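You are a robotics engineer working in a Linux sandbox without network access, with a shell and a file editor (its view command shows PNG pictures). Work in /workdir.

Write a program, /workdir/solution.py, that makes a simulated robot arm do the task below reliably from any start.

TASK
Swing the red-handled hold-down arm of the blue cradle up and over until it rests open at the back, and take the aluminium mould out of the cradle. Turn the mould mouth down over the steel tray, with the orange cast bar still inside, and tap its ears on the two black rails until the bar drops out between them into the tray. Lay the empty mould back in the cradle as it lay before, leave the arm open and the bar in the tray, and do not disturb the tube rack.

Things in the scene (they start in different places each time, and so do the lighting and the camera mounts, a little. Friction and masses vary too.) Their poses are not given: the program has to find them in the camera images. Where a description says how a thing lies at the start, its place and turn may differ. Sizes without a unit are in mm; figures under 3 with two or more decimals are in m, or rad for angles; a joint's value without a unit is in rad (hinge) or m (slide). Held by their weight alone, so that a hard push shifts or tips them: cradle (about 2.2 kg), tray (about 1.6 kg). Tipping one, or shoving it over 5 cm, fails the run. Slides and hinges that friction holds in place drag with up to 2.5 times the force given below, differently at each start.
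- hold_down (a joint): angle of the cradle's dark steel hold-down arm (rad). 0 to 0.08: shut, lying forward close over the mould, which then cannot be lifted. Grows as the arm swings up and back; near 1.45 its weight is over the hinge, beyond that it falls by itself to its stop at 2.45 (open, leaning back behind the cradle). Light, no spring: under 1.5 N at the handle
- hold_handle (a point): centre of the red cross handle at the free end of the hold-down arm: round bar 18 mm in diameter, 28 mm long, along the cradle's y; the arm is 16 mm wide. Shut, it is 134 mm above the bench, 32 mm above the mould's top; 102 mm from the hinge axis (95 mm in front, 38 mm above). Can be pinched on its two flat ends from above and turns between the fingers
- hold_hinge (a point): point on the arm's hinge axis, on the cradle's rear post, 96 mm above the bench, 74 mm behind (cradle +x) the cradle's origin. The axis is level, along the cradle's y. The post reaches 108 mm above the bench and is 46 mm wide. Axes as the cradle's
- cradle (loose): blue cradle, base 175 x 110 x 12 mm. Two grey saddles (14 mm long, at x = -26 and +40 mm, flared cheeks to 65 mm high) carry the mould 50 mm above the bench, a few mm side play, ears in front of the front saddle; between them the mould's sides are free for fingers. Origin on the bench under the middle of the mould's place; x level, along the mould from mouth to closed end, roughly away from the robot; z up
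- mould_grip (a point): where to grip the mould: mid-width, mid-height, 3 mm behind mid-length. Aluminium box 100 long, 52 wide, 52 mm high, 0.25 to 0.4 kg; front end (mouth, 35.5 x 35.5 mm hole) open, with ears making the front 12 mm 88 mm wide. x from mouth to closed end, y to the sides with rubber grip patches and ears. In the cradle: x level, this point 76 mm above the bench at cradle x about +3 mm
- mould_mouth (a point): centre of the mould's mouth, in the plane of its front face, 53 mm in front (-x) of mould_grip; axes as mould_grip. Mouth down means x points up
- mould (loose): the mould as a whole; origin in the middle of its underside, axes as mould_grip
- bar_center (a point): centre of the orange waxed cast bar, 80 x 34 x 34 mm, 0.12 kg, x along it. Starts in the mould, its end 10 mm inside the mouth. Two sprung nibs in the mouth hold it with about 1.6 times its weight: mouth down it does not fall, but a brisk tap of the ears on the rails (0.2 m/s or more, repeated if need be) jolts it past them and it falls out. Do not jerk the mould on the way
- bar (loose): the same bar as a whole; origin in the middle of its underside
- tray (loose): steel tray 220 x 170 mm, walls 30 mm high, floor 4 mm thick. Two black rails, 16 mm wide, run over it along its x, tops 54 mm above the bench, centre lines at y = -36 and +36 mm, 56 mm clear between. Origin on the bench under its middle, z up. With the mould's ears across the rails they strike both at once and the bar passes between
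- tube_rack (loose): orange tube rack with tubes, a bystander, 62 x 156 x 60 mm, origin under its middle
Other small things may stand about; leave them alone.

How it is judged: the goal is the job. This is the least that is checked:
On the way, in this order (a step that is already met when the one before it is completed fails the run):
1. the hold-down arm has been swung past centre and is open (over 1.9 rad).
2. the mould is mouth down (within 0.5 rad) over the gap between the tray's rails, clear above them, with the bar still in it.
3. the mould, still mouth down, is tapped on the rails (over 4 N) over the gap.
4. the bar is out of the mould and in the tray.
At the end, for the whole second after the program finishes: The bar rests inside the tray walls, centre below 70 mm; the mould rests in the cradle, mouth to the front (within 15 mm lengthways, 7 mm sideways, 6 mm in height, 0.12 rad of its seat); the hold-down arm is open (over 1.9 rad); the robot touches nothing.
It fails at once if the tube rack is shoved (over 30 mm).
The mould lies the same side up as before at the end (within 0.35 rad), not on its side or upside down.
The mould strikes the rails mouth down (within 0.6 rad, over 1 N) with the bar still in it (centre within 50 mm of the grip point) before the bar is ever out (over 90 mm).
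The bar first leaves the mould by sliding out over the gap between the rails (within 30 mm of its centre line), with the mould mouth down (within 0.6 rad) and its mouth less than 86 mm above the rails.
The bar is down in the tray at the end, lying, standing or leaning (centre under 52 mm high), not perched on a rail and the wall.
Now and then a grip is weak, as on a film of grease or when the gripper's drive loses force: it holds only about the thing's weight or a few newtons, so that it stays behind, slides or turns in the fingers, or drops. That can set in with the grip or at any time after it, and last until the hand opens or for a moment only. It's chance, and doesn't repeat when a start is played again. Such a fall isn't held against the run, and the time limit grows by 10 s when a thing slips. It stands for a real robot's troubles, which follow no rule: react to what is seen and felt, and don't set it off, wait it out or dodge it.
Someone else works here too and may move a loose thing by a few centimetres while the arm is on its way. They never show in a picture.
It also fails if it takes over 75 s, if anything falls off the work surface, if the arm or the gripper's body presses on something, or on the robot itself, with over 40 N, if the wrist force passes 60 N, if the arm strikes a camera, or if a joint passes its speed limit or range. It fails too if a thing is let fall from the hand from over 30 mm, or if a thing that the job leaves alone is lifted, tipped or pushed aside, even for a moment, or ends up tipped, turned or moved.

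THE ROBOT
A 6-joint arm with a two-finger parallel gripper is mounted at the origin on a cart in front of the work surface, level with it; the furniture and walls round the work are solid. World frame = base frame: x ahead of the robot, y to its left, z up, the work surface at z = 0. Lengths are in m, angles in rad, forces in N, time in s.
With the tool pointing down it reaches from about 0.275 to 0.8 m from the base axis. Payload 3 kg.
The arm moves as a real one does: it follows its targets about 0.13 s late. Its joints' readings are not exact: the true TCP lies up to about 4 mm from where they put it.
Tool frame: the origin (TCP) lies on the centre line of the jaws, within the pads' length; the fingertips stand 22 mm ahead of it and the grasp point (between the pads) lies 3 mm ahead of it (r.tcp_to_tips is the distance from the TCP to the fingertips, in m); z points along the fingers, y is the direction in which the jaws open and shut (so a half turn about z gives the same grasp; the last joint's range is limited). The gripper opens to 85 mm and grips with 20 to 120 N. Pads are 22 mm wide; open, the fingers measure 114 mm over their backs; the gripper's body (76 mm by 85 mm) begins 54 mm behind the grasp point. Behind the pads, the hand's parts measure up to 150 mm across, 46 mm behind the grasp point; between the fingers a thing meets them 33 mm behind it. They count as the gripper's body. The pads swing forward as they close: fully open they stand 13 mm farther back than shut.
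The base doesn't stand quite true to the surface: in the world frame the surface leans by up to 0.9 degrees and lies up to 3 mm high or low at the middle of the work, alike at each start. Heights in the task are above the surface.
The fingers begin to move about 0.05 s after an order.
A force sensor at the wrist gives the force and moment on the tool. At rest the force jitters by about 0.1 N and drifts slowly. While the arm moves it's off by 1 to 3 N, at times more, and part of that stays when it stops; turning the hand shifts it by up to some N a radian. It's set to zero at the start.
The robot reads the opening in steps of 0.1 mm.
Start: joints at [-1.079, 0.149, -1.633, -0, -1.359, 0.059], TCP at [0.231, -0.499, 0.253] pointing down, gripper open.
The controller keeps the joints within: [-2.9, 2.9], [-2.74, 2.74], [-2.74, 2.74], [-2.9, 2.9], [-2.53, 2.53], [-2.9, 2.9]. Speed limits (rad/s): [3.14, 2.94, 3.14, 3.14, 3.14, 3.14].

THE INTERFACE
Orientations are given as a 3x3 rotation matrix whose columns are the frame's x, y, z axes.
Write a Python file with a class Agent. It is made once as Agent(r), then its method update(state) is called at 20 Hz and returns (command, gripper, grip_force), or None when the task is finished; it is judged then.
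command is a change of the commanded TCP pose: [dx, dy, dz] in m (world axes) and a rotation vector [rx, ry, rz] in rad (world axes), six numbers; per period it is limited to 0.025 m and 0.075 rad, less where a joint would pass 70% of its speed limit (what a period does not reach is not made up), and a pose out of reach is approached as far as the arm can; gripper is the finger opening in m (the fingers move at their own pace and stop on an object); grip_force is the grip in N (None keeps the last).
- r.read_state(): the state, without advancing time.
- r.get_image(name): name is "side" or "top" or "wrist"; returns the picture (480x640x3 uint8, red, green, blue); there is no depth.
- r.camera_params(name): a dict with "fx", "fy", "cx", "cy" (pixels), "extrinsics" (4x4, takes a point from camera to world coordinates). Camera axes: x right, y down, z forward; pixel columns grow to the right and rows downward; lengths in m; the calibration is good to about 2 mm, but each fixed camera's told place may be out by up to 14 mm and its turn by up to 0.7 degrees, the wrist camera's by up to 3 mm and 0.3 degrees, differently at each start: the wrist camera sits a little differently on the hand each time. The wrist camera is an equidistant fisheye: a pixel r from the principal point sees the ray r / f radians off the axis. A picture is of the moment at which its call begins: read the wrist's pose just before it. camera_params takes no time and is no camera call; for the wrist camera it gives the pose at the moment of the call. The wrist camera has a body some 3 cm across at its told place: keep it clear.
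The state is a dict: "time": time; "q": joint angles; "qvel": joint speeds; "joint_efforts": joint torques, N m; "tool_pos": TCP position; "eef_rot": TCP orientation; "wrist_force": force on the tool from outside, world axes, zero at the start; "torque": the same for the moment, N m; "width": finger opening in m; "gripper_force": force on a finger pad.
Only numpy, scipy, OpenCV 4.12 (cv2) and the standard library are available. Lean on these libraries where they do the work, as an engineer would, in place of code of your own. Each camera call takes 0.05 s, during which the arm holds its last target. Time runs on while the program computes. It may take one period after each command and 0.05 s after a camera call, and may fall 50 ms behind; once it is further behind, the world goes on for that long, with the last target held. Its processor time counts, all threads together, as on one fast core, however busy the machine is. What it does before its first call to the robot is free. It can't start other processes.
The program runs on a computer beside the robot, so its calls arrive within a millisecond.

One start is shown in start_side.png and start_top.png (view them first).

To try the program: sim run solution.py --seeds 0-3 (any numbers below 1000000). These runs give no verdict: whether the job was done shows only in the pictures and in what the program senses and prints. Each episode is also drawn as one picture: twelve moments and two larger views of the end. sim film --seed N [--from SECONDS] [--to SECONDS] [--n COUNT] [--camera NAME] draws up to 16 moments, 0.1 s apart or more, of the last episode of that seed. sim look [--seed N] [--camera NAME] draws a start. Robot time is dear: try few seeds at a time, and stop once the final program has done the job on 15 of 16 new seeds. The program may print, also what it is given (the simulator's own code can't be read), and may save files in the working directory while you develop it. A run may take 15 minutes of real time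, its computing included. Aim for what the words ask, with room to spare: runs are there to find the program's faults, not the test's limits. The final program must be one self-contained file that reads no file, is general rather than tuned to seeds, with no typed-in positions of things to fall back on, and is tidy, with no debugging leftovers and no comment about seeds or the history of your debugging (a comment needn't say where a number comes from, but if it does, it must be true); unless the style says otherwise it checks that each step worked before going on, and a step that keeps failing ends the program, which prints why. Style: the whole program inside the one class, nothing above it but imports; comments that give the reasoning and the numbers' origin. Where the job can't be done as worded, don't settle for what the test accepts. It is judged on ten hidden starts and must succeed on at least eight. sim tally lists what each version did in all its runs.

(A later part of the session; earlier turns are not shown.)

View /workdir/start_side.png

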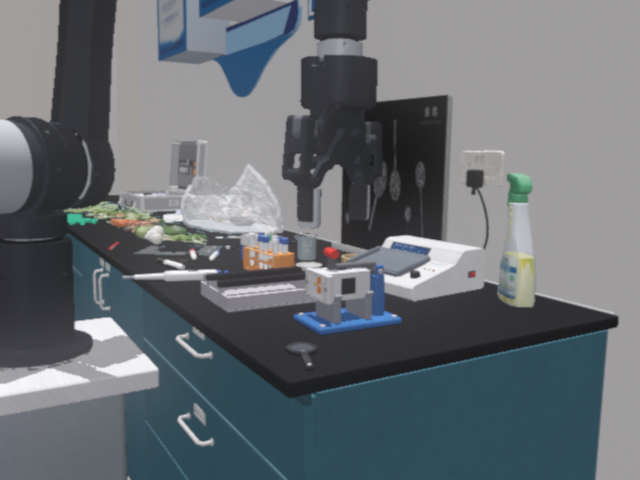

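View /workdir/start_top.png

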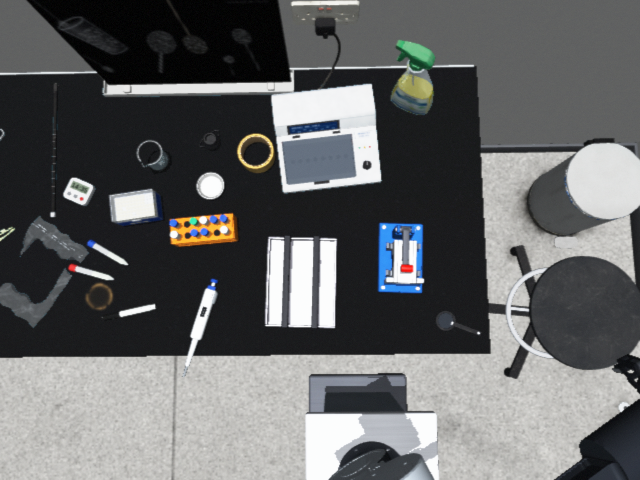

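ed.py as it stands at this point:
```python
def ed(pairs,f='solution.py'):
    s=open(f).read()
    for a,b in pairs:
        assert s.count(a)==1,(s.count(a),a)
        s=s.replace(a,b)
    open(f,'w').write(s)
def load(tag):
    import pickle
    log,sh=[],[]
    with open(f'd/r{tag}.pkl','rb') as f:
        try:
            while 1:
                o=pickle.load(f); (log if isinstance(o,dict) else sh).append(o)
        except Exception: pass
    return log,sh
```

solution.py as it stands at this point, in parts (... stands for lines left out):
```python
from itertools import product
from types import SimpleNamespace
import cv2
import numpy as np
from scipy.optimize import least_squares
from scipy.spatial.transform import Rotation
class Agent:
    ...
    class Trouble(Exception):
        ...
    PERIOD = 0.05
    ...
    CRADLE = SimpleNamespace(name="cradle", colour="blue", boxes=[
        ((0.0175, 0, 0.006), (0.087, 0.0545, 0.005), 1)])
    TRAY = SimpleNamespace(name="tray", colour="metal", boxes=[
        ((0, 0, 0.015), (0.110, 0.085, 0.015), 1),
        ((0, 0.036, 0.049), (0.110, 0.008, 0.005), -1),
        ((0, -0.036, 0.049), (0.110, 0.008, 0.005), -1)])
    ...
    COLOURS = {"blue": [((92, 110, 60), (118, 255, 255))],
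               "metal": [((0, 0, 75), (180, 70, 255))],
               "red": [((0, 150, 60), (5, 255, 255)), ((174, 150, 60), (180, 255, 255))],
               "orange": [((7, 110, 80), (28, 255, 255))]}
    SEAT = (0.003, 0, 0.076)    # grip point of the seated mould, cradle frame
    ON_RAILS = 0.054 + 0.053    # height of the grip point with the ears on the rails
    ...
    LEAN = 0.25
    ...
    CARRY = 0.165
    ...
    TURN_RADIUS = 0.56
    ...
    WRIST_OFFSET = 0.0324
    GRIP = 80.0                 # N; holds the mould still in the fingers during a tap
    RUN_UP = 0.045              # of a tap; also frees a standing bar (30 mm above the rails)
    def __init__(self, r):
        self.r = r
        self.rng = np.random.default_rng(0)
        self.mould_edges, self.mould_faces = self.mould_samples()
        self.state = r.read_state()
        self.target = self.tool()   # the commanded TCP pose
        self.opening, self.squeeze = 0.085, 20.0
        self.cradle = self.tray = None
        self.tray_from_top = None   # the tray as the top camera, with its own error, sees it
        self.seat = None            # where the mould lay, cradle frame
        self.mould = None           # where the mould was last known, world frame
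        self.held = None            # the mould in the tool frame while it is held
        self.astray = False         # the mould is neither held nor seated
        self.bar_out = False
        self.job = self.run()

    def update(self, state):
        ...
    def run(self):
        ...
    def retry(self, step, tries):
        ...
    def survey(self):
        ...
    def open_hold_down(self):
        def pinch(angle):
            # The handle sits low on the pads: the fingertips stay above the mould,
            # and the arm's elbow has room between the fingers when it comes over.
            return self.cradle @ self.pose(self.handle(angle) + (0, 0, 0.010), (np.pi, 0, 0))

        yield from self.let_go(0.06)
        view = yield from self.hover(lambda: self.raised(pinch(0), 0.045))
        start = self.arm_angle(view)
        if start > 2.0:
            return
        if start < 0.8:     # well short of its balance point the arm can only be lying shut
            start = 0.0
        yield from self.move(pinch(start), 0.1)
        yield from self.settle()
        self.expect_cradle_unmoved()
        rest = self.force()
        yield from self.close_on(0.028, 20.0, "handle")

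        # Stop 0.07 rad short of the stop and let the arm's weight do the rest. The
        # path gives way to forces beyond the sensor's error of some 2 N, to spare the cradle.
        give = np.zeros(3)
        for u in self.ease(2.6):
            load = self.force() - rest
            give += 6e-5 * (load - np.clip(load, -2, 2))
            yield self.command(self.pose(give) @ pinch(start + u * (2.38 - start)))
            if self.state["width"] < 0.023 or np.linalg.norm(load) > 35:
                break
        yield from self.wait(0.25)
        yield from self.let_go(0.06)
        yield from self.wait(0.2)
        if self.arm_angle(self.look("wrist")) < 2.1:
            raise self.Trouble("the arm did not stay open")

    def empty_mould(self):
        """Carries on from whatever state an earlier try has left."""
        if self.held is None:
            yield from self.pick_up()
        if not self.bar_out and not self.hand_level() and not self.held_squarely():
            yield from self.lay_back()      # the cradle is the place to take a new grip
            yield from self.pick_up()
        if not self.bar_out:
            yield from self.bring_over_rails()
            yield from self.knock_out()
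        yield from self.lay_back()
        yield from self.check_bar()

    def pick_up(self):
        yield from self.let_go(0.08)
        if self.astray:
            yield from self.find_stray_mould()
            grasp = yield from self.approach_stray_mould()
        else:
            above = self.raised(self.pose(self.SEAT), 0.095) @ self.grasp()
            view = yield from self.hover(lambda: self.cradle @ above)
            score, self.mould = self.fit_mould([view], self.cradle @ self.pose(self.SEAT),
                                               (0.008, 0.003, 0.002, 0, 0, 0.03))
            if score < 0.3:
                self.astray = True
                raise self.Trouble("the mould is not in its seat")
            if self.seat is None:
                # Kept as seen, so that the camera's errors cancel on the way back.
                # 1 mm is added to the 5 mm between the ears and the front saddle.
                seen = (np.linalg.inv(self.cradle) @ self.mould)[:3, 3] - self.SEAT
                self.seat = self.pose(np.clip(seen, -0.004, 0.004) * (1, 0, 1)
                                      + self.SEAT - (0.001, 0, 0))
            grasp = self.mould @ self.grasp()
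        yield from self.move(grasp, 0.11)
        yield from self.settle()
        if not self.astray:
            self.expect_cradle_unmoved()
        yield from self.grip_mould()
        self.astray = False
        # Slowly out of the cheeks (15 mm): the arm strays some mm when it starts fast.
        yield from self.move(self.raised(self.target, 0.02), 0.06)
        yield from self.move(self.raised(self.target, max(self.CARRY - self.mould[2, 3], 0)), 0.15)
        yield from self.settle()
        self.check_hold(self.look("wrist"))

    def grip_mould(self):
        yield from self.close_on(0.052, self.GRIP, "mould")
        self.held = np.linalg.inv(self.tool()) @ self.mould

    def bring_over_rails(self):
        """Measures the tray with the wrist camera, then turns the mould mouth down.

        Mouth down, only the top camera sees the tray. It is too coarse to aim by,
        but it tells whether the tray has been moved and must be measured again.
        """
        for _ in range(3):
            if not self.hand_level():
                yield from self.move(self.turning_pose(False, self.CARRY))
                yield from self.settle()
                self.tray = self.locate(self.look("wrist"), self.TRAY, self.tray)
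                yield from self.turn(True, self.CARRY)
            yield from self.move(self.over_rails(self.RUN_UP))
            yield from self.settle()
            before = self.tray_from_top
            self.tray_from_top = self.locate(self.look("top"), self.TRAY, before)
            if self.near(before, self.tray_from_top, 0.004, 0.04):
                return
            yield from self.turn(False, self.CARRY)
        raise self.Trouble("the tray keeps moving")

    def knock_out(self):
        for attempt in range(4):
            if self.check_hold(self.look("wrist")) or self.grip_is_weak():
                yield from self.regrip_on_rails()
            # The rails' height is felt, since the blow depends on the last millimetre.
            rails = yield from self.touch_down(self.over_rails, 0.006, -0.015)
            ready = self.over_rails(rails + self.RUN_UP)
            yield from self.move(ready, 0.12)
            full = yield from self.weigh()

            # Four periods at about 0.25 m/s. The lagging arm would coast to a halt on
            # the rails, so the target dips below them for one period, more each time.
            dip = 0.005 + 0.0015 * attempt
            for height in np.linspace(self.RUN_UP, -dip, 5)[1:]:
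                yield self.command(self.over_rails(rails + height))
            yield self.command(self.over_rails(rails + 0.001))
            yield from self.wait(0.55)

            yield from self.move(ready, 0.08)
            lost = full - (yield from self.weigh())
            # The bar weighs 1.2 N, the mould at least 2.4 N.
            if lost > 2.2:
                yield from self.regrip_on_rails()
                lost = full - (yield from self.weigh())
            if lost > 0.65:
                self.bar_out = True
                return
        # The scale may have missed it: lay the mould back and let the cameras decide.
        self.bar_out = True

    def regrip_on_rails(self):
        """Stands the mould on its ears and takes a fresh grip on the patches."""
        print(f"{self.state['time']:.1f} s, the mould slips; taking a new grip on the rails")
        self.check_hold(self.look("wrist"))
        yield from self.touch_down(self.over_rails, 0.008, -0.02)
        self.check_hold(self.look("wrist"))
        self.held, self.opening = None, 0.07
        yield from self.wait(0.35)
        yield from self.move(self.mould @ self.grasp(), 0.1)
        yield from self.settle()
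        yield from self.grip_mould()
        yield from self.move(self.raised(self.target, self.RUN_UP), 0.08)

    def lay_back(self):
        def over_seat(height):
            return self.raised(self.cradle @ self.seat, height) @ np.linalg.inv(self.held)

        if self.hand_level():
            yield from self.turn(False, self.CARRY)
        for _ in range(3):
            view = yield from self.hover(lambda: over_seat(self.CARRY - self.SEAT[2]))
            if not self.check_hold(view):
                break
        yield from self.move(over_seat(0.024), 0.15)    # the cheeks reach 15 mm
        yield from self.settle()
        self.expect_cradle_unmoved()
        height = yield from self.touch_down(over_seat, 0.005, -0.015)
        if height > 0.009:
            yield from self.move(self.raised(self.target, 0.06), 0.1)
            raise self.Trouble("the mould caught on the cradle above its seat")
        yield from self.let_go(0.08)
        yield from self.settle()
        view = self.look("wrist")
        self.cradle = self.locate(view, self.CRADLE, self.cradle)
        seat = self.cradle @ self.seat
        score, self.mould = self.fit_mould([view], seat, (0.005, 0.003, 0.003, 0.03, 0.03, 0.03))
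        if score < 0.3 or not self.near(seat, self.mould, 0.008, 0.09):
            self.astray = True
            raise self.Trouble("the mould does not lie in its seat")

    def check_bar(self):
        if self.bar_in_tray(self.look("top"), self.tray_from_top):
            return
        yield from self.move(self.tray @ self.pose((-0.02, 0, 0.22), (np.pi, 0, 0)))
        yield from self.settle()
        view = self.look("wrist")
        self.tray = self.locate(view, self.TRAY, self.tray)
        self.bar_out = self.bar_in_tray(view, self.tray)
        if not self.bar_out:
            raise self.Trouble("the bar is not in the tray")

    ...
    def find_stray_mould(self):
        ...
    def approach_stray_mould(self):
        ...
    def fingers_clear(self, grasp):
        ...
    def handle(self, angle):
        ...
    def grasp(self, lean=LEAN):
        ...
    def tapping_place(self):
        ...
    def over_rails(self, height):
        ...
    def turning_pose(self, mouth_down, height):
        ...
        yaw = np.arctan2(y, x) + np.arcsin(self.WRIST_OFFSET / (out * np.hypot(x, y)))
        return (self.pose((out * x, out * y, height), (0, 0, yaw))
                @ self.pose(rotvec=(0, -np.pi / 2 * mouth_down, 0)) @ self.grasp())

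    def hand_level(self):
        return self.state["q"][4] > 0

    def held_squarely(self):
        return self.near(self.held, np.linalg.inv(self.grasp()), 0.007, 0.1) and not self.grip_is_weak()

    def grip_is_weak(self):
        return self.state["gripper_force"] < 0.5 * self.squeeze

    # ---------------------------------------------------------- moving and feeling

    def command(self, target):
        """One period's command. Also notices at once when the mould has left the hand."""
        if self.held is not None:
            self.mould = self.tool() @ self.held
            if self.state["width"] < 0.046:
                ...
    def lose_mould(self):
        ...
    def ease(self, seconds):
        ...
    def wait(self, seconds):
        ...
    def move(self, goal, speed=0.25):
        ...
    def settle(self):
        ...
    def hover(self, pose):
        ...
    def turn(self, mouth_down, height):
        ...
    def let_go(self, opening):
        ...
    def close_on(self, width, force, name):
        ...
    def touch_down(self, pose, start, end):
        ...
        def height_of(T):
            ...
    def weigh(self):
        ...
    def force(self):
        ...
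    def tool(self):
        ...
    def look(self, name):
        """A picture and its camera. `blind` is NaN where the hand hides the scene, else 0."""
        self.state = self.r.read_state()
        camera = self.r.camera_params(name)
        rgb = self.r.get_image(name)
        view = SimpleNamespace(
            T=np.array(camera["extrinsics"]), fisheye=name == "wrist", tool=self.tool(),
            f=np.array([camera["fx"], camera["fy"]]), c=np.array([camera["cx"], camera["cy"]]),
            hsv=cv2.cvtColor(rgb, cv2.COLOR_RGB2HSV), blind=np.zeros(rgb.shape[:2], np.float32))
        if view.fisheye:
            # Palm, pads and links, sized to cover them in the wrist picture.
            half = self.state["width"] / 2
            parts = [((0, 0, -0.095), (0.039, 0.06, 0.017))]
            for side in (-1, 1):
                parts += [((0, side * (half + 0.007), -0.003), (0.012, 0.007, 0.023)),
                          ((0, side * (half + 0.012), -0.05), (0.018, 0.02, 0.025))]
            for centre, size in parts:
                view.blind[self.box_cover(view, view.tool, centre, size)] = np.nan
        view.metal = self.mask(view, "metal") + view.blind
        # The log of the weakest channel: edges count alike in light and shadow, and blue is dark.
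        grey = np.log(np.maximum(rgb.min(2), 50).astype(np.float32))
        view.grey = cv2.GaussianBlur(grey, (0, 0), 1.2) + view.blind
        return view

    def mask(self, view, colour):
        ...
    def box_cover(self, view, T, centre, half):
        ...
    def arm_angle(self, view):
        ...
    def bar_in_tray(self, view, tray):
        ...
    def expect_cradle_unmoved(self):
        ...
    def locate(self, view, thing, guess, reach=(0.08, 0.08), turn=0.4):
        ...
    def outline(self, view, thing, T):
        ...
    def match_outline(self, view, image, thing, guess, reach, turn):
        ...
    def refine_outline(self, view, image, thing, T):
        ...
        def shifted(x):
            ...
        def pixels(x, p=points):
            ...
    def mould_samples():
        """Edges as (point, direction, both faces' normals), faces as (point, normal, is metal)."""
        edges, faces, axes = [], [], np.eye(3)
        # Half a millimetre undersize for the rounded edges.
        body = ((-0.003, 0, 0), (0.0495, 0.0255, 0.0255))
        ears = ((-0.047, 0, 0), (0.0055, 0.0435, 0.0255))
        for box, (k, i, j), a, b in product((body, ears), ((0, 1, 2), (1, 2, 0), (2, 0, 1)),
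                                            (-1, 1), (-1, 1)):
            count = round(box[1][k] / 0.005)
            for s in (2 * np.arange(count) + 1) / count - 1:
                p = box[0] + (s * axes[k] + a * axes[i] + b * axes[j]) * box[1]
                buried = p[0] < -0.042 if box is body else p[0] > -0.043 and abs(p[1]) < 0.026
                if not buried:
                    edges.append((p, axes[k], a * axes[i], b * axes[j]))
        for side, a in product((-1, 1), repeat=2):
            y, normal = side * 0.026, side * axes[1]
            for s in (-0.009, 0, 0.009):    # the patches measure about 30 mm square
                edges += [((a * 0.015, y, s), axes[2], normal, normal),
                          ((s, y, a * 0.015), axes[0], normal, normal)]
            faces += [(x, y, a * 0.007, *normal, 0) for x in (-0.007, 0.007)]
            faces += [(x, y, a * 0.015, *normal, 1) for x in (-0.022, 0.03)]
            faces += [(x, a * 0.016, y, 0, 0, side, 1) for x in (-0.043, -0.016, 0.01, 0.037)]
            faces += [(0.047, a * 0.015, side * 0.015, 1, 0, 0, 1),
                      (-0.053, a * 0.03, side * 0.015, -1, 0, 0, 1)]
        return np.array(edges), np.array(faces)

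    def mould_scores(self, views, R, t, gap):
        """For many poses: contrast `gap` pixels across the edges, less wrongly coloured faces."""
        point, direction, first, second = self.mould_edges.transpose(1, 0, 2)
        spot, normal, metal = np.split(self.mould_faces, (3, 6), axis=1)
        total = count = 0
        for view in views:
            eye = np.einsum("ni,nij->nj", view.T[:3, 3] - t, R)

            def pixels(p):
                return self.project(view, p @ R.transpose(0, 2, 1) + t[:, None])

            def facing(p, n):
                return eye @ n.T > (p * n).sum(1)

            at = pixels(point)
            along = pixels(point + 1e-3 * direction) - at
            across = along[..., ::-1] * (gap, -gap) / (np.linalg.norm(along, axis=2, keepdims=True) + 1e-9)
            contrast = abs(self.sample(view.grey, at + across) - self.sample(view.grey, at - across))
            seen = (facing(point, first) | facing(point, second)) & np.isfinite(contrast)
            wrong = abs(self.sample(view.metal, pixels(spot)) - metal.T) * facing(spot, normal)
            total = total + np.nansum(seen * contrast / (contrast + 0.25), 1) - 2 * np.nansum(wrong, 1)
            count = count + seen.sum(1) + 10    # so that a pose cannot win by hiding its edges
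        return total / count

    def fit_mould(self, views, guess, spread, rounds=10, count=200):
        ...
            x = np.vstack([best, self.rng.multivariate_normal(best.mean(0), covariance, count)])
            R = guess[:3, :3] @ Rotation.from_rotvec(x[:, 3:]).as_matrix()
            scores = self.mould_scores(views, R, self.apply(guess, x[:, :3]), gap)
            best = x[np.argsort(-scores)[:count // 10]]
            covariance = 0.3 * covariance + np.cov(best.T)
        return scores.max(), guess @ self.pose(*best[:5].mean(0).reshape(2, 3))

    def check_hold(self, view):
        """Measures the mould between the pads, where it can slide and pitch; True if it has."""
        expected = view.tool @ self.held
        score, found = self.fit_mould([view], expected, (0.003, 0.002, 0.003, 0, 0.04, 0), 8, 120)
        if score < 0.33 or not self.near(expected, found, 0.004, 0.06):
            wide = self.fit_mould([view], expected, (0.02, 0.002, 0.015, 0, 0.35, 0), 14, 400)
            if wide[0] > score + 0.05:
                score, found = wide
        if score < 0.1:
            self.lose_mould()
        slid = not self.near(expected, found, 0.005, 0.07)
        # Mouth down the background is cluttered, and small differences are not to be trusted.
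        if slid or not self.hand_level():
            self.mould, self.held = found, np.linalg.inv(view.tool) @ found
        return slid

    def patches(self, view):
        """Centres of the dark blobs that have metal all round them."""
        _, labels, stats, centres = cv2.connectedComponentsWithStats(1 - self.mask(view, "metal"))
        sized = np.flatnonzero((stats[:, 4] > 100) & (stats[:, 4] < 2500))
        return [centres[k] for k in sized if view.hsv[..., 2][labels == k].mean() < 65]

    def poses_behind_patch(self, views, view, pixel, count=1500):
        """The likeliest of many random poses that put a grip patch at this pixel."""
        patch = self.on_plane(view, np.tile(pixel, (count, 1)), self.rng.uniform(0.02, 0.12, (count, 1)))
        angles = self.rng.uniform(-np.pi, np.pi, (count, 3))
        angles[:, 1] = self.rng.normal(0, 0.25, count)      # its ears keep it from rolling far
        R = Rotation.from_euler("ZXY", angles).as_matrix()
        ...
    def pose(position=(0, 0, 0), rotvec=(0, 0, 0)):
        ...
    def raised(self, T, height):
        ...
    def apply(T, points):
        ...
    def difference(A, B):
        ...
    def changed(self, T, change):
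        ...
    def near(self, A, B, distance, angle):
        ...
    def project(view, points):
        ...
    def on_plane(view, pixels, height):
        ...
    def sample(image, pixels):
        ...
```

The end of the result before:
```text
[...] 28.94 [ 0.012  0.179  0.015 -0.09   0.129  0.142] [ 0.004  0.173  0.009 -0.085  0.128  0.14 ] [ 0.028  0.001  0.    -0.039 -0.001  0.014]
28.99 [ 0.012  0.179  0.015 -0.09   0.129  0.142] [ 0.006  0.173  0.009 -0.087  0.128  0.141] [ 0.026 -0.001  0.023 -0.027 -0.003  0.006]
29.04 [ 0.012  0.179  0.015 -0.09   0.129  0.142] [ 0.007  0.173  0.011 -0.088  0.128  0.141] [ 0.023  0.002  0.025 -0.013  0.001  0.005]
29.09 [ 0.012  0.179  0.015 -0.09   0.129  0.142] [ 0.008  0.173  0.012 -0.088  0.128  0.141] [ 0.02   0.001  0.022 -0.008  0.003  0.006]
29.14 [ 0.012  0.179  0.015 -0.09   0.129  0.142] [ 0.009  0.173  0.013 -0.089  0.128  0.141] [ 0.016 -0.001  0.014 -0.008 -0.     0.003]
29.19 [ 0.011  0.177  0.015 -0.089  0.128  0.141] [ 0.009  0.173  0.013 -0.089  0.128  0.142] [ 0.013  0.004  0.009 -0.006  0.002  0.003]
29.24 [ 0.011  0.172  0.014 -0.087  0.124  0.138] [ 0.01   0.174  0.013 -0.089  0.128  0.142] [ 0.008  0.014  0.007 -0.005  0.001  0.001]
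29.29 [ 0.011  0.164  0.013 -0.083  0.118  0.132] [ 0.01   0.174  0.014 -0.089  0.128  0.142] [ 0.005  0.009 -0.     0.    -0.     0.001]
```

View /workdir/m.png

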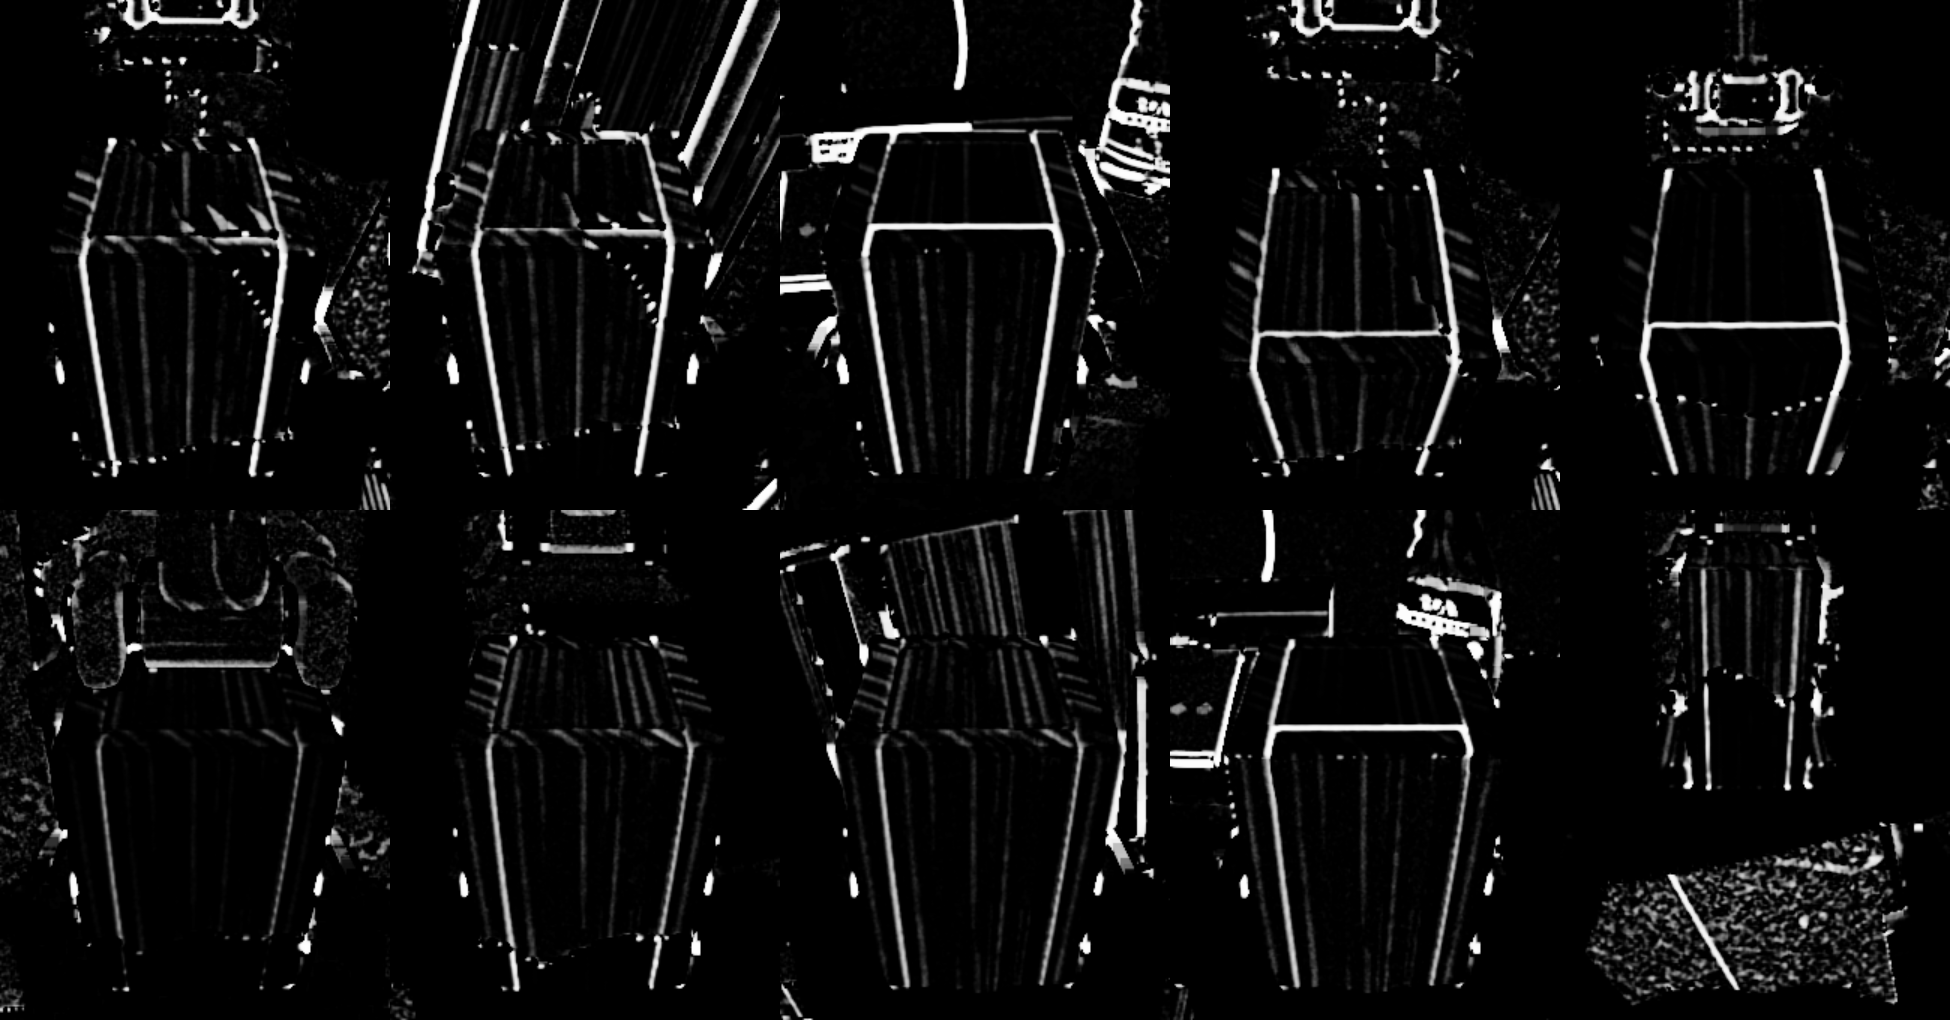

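```bash
cd /workdir; python3 - <<'E'
from ed import ed
s=open('solution.py').read()
def block(a,b): return s[s.index(a):s.index(b)]
ed([
("self.mould_edges, self.mould_faces = self","self.mould_edges, self.mould_seams, self.mould_faces = self"),
('''        """Edges as (point, direction, both faces' normals), faces as (point, normal, is metal)."""
        edges, faces, axes = [], [], np.eye(3)
''','''        """Points on the mould's edges, seams and faces.

        Rows are (point, direction, both faces' normals), (point, normal) and
        (point, normal, is metal). The seams are fine dark lines where its walls join,
        in line with the sides of the mouth; they show whatever lies behind the mould.
        """
        edges, seams, faces, axes = [], [], [], np.eye(3)
'''),
('''        return np.array(edges), np.array(faces)''','''            seams += [(x, a * 0.01775, side * 0.0252, 0, 0, side) for x in np.linspace(-0.048, 0.042, 10)]
            seams += [(0.0462, a * 0.01775, side * z, 1, 0, 0) for z in (0.004, 0.012, 0.02)]
            seams += [(0.0462, a * s, side * 0.01775, 1, 0, 0) for s in (0.003, 0.008, 0.013)]
        return np.array(edges), np.array(seams), np.array(faces)'''),
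('''        view.grey = cv2.GaussianBlur(grey, (0, 0), 1.2) + view.blind
''','''        grey = cv2.GaussianBlur(grey, (0, 0), 1.0)
        view.grey = grey + view.blind
        # Thin lines on metal that are some 3% darker than their surroundings, or more.
        dip = cv2.morphologyEx(grey, cv2.MORPH_BLACKHAT, np.ones((7, 7))) ** 2
        view.lines = dip / (dip + 0.03 ** 2) * cv2.erode(self.mask(view, "metal"), np.ones((7, 7)))
'''),
('''        total = count = 0
''','''        seam, seam_normal = np.split(self.mould_seams, 2, axis=1)
        total = count = 0
'''),
('''            total = total + np.nansum(seen * contrast / (contrast + 0.25), 1) - 2 * np.nansum(wrong, 1)
            count = count + seen.sum(1) + 10    # so that a pose cannot win by hiding its edges
''','''            size = (2 * int(gap / 2) + 1,) * 2
            lines = cv2.blur(cv2.dilate(view.lines, np.ones(size)), size)
            on_line = self.sample(lines + view.blind, pixels(seam))
            shown = facing(seam, seam_normal) & np.isfinite(on_line)
            total = (total + np.nansum(seen * contrast / (contrast + 0.15), 1)
                     + np.nansum(shown * on_line, 1) - 2 * np.nansum(wrong, 1))
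            count = count + seen.sum(1) + shown.sum(1) + 20     # hiding its edges wins a pose nothing
'''),
('contrast `gap` pixels across the edges, less wrongly coloured faces."""','edges and seams found within `gap` pixels, less wrong colours."""'),
(block("    def check_hold","    def patches"),'''    def check_hold(self, view):
        """Measures the mould between the pads, where it can slide and pitch.

        Returns how far its ends (50 mm out) have moved since it was last measured.
        """
        def slide(T):
            way = self.difference(np.eye(4), np.linalg.inv(expected) @ T)
            return np.hypot(way[0], way[2]) + 0.05 * abs(way[4])

        expected, narrow = view.tool @ self.held, (0.003, 0.002, 0.003, 0, 0.04, 0)
        score, found = self.fit_mould([view], expected, narrow)
        if score < 0.33 or slide(found) > 0.005:
            for _ in range(2):
                _, rough = self.fit_mould([view], expected, (0.018, 0.001, 0.014, 0, 0.35, 0), 10, 400)
                wide = self.fit_mould([view], rough, narrow)
                if wide[0] > score + 0.02:
                    score, found = wide
        if score < 0.1:
            self.lose_mould()
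        self.mould, self.held = found, np.linalg.inv(view.tool) @ found
        return slide(found)

'''),
(block("    def empty_mould","    def pick_up"),'''    def empty_mould(self):
        """Carries on from whatever state an earlier try has left."""
        if self.held is None:
            yield from self.pick_up()
        if not self.bar_out:
            yield from self.bring_over_rails()
            yield from self.knock_out()
        yield from self.lay_back()
        yield from self.check_bar()

'''),
('''        yield from self.settle()
        self.check_hold(self.look("wrist"))

''','''        yield from self.settle()
        if not self.bar_out and not self.hand_level():
            yield from self.expect_sound_grip(self.look("wrist"))

    def expect_sound_grip(self, view):
        """A poor grip would not last through the turn; the cradle is the place to renew it."""
        if not self.grip_is_sound(view):
            yield from self.lay_back()
            raise self.Trouble("the grip was poor, so the mould was laid down for a new one")

'''),
('''                self.tray = self.locate(self.look("wrist"), self.TRAY, self.tray)
''','''                view = self.look("wrist")
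                yield from self.expect_sound_grip(view)
                self.tray = self.locate(view, self.TRAY, self.tray)
'''),
(block("    def knock_out","    def lay_back"),'''    def knock_out(self):
        """Taps until the mould is lighter by the bar (1.2 N).

        A fallen bar stands 30 mm above the rails, and a tap onto it would overload the
        wrist. So the way is felt out and the mould is weighed before every tap.
        """
        if not self.grip_is_sound(self.look("wrist")):
            yield from self.regrip_on_rails()
        full = yield from self.weigh()
        for attempt in range(4):
            joint_1 = self.state["q"][0]
            rails = yield from self.touch_down(self.over_rails, 0.005, -0.015)
            if rails > 0.02:
                yield from self.move(self.over_rails(self.RUN_UP), 0.08)
                break
            # Joint 1 sticks on small motions, which would put the blow up to 7 mm to
            # one side. So the run-up is slanted to need no motion of that joint.
            struck = self.over_rails(rails)
            ready = self.pose((0, 0, self.RUN_UP), (0, 0, self.state["q"][0] - joint_1)) @ struck
            yield from self.move(ready, 0.1)
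            load = yield from self.weigh()
            if full - load < 0.65:
                full = load
                yield from self.tap(ready, struck, 0.010 + 0.001 * attempt)
                yield from self.move(self.raised(struck, self.RUN_UP), 0.06)
                load = yield from self.weigh()
            # The mould itself weighs 2.4 N at least: such a loss means that it stayed behind.
            if not self.grip_is_sound(self.look("wrist")) or full - load > 2.0:
                yield from self.regrip_on_rails()
                load = yield from self.weigh()
            if full - load > 0.65:
                break
        self.bar_out = True     # as far as can be felt; the cameras check it afterwards

    def tap(self, ready, struck, dip):
        """Down at 0.24 m/s.

        The lagging arm would coast to a halt on the rails. To keep its speed the target
        dips below them, and it is back before the arm can press hard.
        """
        way = self.difference(struck, ready) / self.RUN_UP
        for height in (*(self.RUN_UP - 0.24 * self.PERIOD * np.arange(1, 5)), -dip, 0.002):
            yield self.command(self.changed(struck, height * way))
        yield from self.wait(0.6)       # the bar slides out

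    def regrip_on_rails(self):
        """Stands the mould on its ears and takes a fresh grip on the patches."""
        print(f"{self.state['time']:.1f} s, the mould slips; taking a new grip on the rails")
        yield from self.touch_down(self.over_rails, 0.005, -0.02)
        self.check_hold(self.look("wrist"))
        self.held, self.opening, self.astray = None, 0.066, True
        yield from self.wait(0.35)
        yield from self.move(self.mould @ self.grasp(), 0.1)
        yield from self.settle()
        yield from self.grip_mould()
        yield from self.move(self.over_rails(self.RUN_UP), 0.06)

'''),
('''        yield from self.grip_mould()
        self.astray = False
''','''        yield from self.grip_mould()
'''),
("        self.held = np.linalg.inv(self.tool()) @ self.mould\n","        self.held, self.astray = np.linalg.inv(self.tool()) @ self.mould, False\n"),
(block("    def held_squarely","    # ---------------------------------------------------------- moving"),'''    def grip_is_sound(self, view):
        """Not sliding, still on the patches (30 mm square) and squeezing as ordered."""
        return (self.check_hold(view) < 0.007
                and self.near(self.held, np.linalg.inv(self.grasp()), 0.012, 0.15)
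                and self.state["gripper_force"] > 0.5 * self.squeeze)

'''),
(block("        for _ in range(3):\n            view = yield from self.hover","        yield from self.let_go(0.08)\n        yield from self.settle()"),'''        # At the second try, a mould caught on the cheeks (15 mm) is let slide in.
        for tolerance in (0.008, 0.018):
            view = yield from self.hover(lambda: over_seat(self.CARRY - self.SEAT[2]))
            if self.check_hold(view) > 0.007:
                yield from self.move(over_seat(self.CARRY - self.SEAT[2]))
            yield from self.move(over_seat(0.024), 0.13)
            yield from self.settle()
            self.expect_cradle_unmoved()
            if (yield from self.touch_down(over_seat, 0.004, -0.02)) < tolerance:
                break
        else:
            raise self.Trouble("the mould caught on the cradle above its seat")
'''),
])
E
cat > off.py <<'E'
import numpy as np,pickle,time,cv2
from ed import load
from solution import Agent,Rotation
np.set_printoptions(precision=4,suppress=True,linewidth=170)
class R:
    def read_state(s): return s.s[3]
    def camera_params(s,n): return s.s[1]
    def get_image(s,n): return s.s[2]
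r=R()
def six(T): return np.r_[T[:3,3],Rotation.from_matrix(T[:3,:3]).as_rotvec()]
def view(a,s): r.s=s; return a.look(s[0])
def draw(a,v,s,T):
    im=s[2][...,::-1].copy();eye=a.apply(np.linalg.inv(T),v.T[:3,3]);e=a.mould_edges;m=a.mould_seams
    ok=(((eye-e[:,0])*e[:,2]).sum(1)>0)|(((eye-e[:,0])*e[:,3]).sum(1)>0)
    for P,c in((e[ok,0],(0,255,0)),(m[((eye-m[:,:3])*m[:,3:]).sum(1)>0,:3],(0,0,255))):
        for p in a.project(v,a.apply(T,P)): cv2.circle(im,tuple(np.round(p).astype(int).tolist()),1,c,-1)
    return im
if __name__=='__main__':
    sh=load('A')[1];s1=pickle.load(open('d/e1.pkl','rb'))[1];r.s=sh[0];a=Agent(r);o=[]
    for s in [s1[i] for i in(7,9,10,11)]+[sh[i] for i in(7,8,10,12,13,15,17,18,20,22)]:
        v=view(a,s)
        for k in range(2):
            a.held=np.linalg.inv(a.grasp());t=time.time();sl=a.check_hold(v);t=time.time()-t
            print(round(s[3]['time'],1),round(sl,4),six(a.grasp()@a.held),a.mould_scores([v],a.mould[None,:3,:3],a.mould[None,:3,3],2),round(t,2))
        o.append(draw(a,v,s,a.mould)[130:450,190:450])
    cv2.imwrite('m.png',np.vstack([np.hstack(o[:7]),np.hstack(o[7:])]))
E
OMP_NUM_THREADS=1 python3 off.py
```

View /workdir/m.png

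```text
12.4 0.0381 [-0.0046  0.0015 -0.0151  0.      0.4462 -0.    ] [0.2822] 0.89
12.4 0.0552 [-0.0122 -0.0054 -0.0314  0.      0.4304 -0.    ] [0.2865] 0.87
13.9 0.004 [ 0.0027  0.0001 -0.0018  0.     -0.0155  0.    ] [0.3561] 0.11
13.9 0.0041 [ 0.0027  0.0001 -0.0019  0.     -0.0153  0.    ] [0.3562] 0.11
15.8 0.0043 [ 0.003   0.     -0.0018  0.     -0.0165  0.    ] [0.2926] 0.78
15.8 0.0041 [ 0.003   0.     -0.0017  0.     -0.0148  0.    ] [0.2923] 0.78
19.2 0.0034 [ 0.0031  0.0002 -0.0012  0.     -0.0015 -0.    ] [0.4539] 0.12
19.2 0.0034 [ 0.0031  0.0002 -0.0011  0.     -0.0011 -0.    ] [0.4542] 0.11
14.9 0.0009 [ 0.      0.0032  0.0004 -0.      0.0102 -0.    ] [0.4806] 0.14
14.9 0.0006 [-0.0001  0.0032  0.0002 -0.      0.009  -0.    ] [0.4807] 0.14
16.5 0.0053 [ 0.0008  0.0031 -0.0039 -0.     -0.0265  0.    ] [0.4266] 0.93
16.5 0.0063 [ 0.0016  0.0031 -0.0035 -0.     -0.05    0.    ] [0.4305] 0.94
20.2 0.0163 [ 0.0021  0.003  -0.0097  0.     -0.1272  0.    ] [0.4502] 0.93
20.2 0.0082 [ 0.001   0.0032 -0.0054  0.     -0.0535  0.    ] [0.4587] 0.94
23.1 0.0061 [ 0.0007  0.0031 -0.0043  0.     -0.0352 -0.    ] [0.4936] 0.94
23.1 0.0062 [ 0.0007  0.003  -0.0044  0.     -0.0353 -0.    ] [0.4937] 1.35
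30.6 0.047 [-0.0059  0.0033  0.0175  0.      0.5694 -0.    ] [0.5157] 1.32
30.6 0.0435 [-0.0144  0.0015  0.0044  0.      0.5693 -0.    ] [0.4785] 0.88
41.0 0.0028 [-0.0004  0.0027 -0.0013 -0.      0.0298  0.    ] [0.4461] 0.13
41.0 0.0028 [-0.0004  0.0027 -0.0013 -0.      0.0294  0.    ] [0.4461] 0.12
43.4 0.0032 [-0.0007  0.0027 -0.0017 -0.      0.0271  0.    ] [0.4919] 0.13
43.4 0.0032 [-0.0007  0.0027 -0.0017 -0.      0.0273 -0.    ] [0.4917] 0.13
56.6 0.0191 [-0.0062  0.0031  0.0021  0.     -0.2497 -0.    ] [0.4466] 0.81
56.6 0.0191 [-0.0059  0.0031  0.0018  0.     -0.2594  0.    ] [0.4458] 0.82
59.6 0.018 [-0.0063  0.0031  0.0013 -0.     -0.2316 -0.    ] [0.4355] 0.82
59.6 0.0175 [-0.0063  0.0032  0.0026 -0.     -0.2133 -0.    ] [0.4206] 0.82
63.3 0.0257 [-0.0044  0.0029 -0.0067 -0.     -0.3534 -0.    ] [0.4038] 0.82
63.3 0.0259 [-0.0043  0.0028 -0.0068 -0.     -0.3568 -0.    ] [0.4044] 0.75
```

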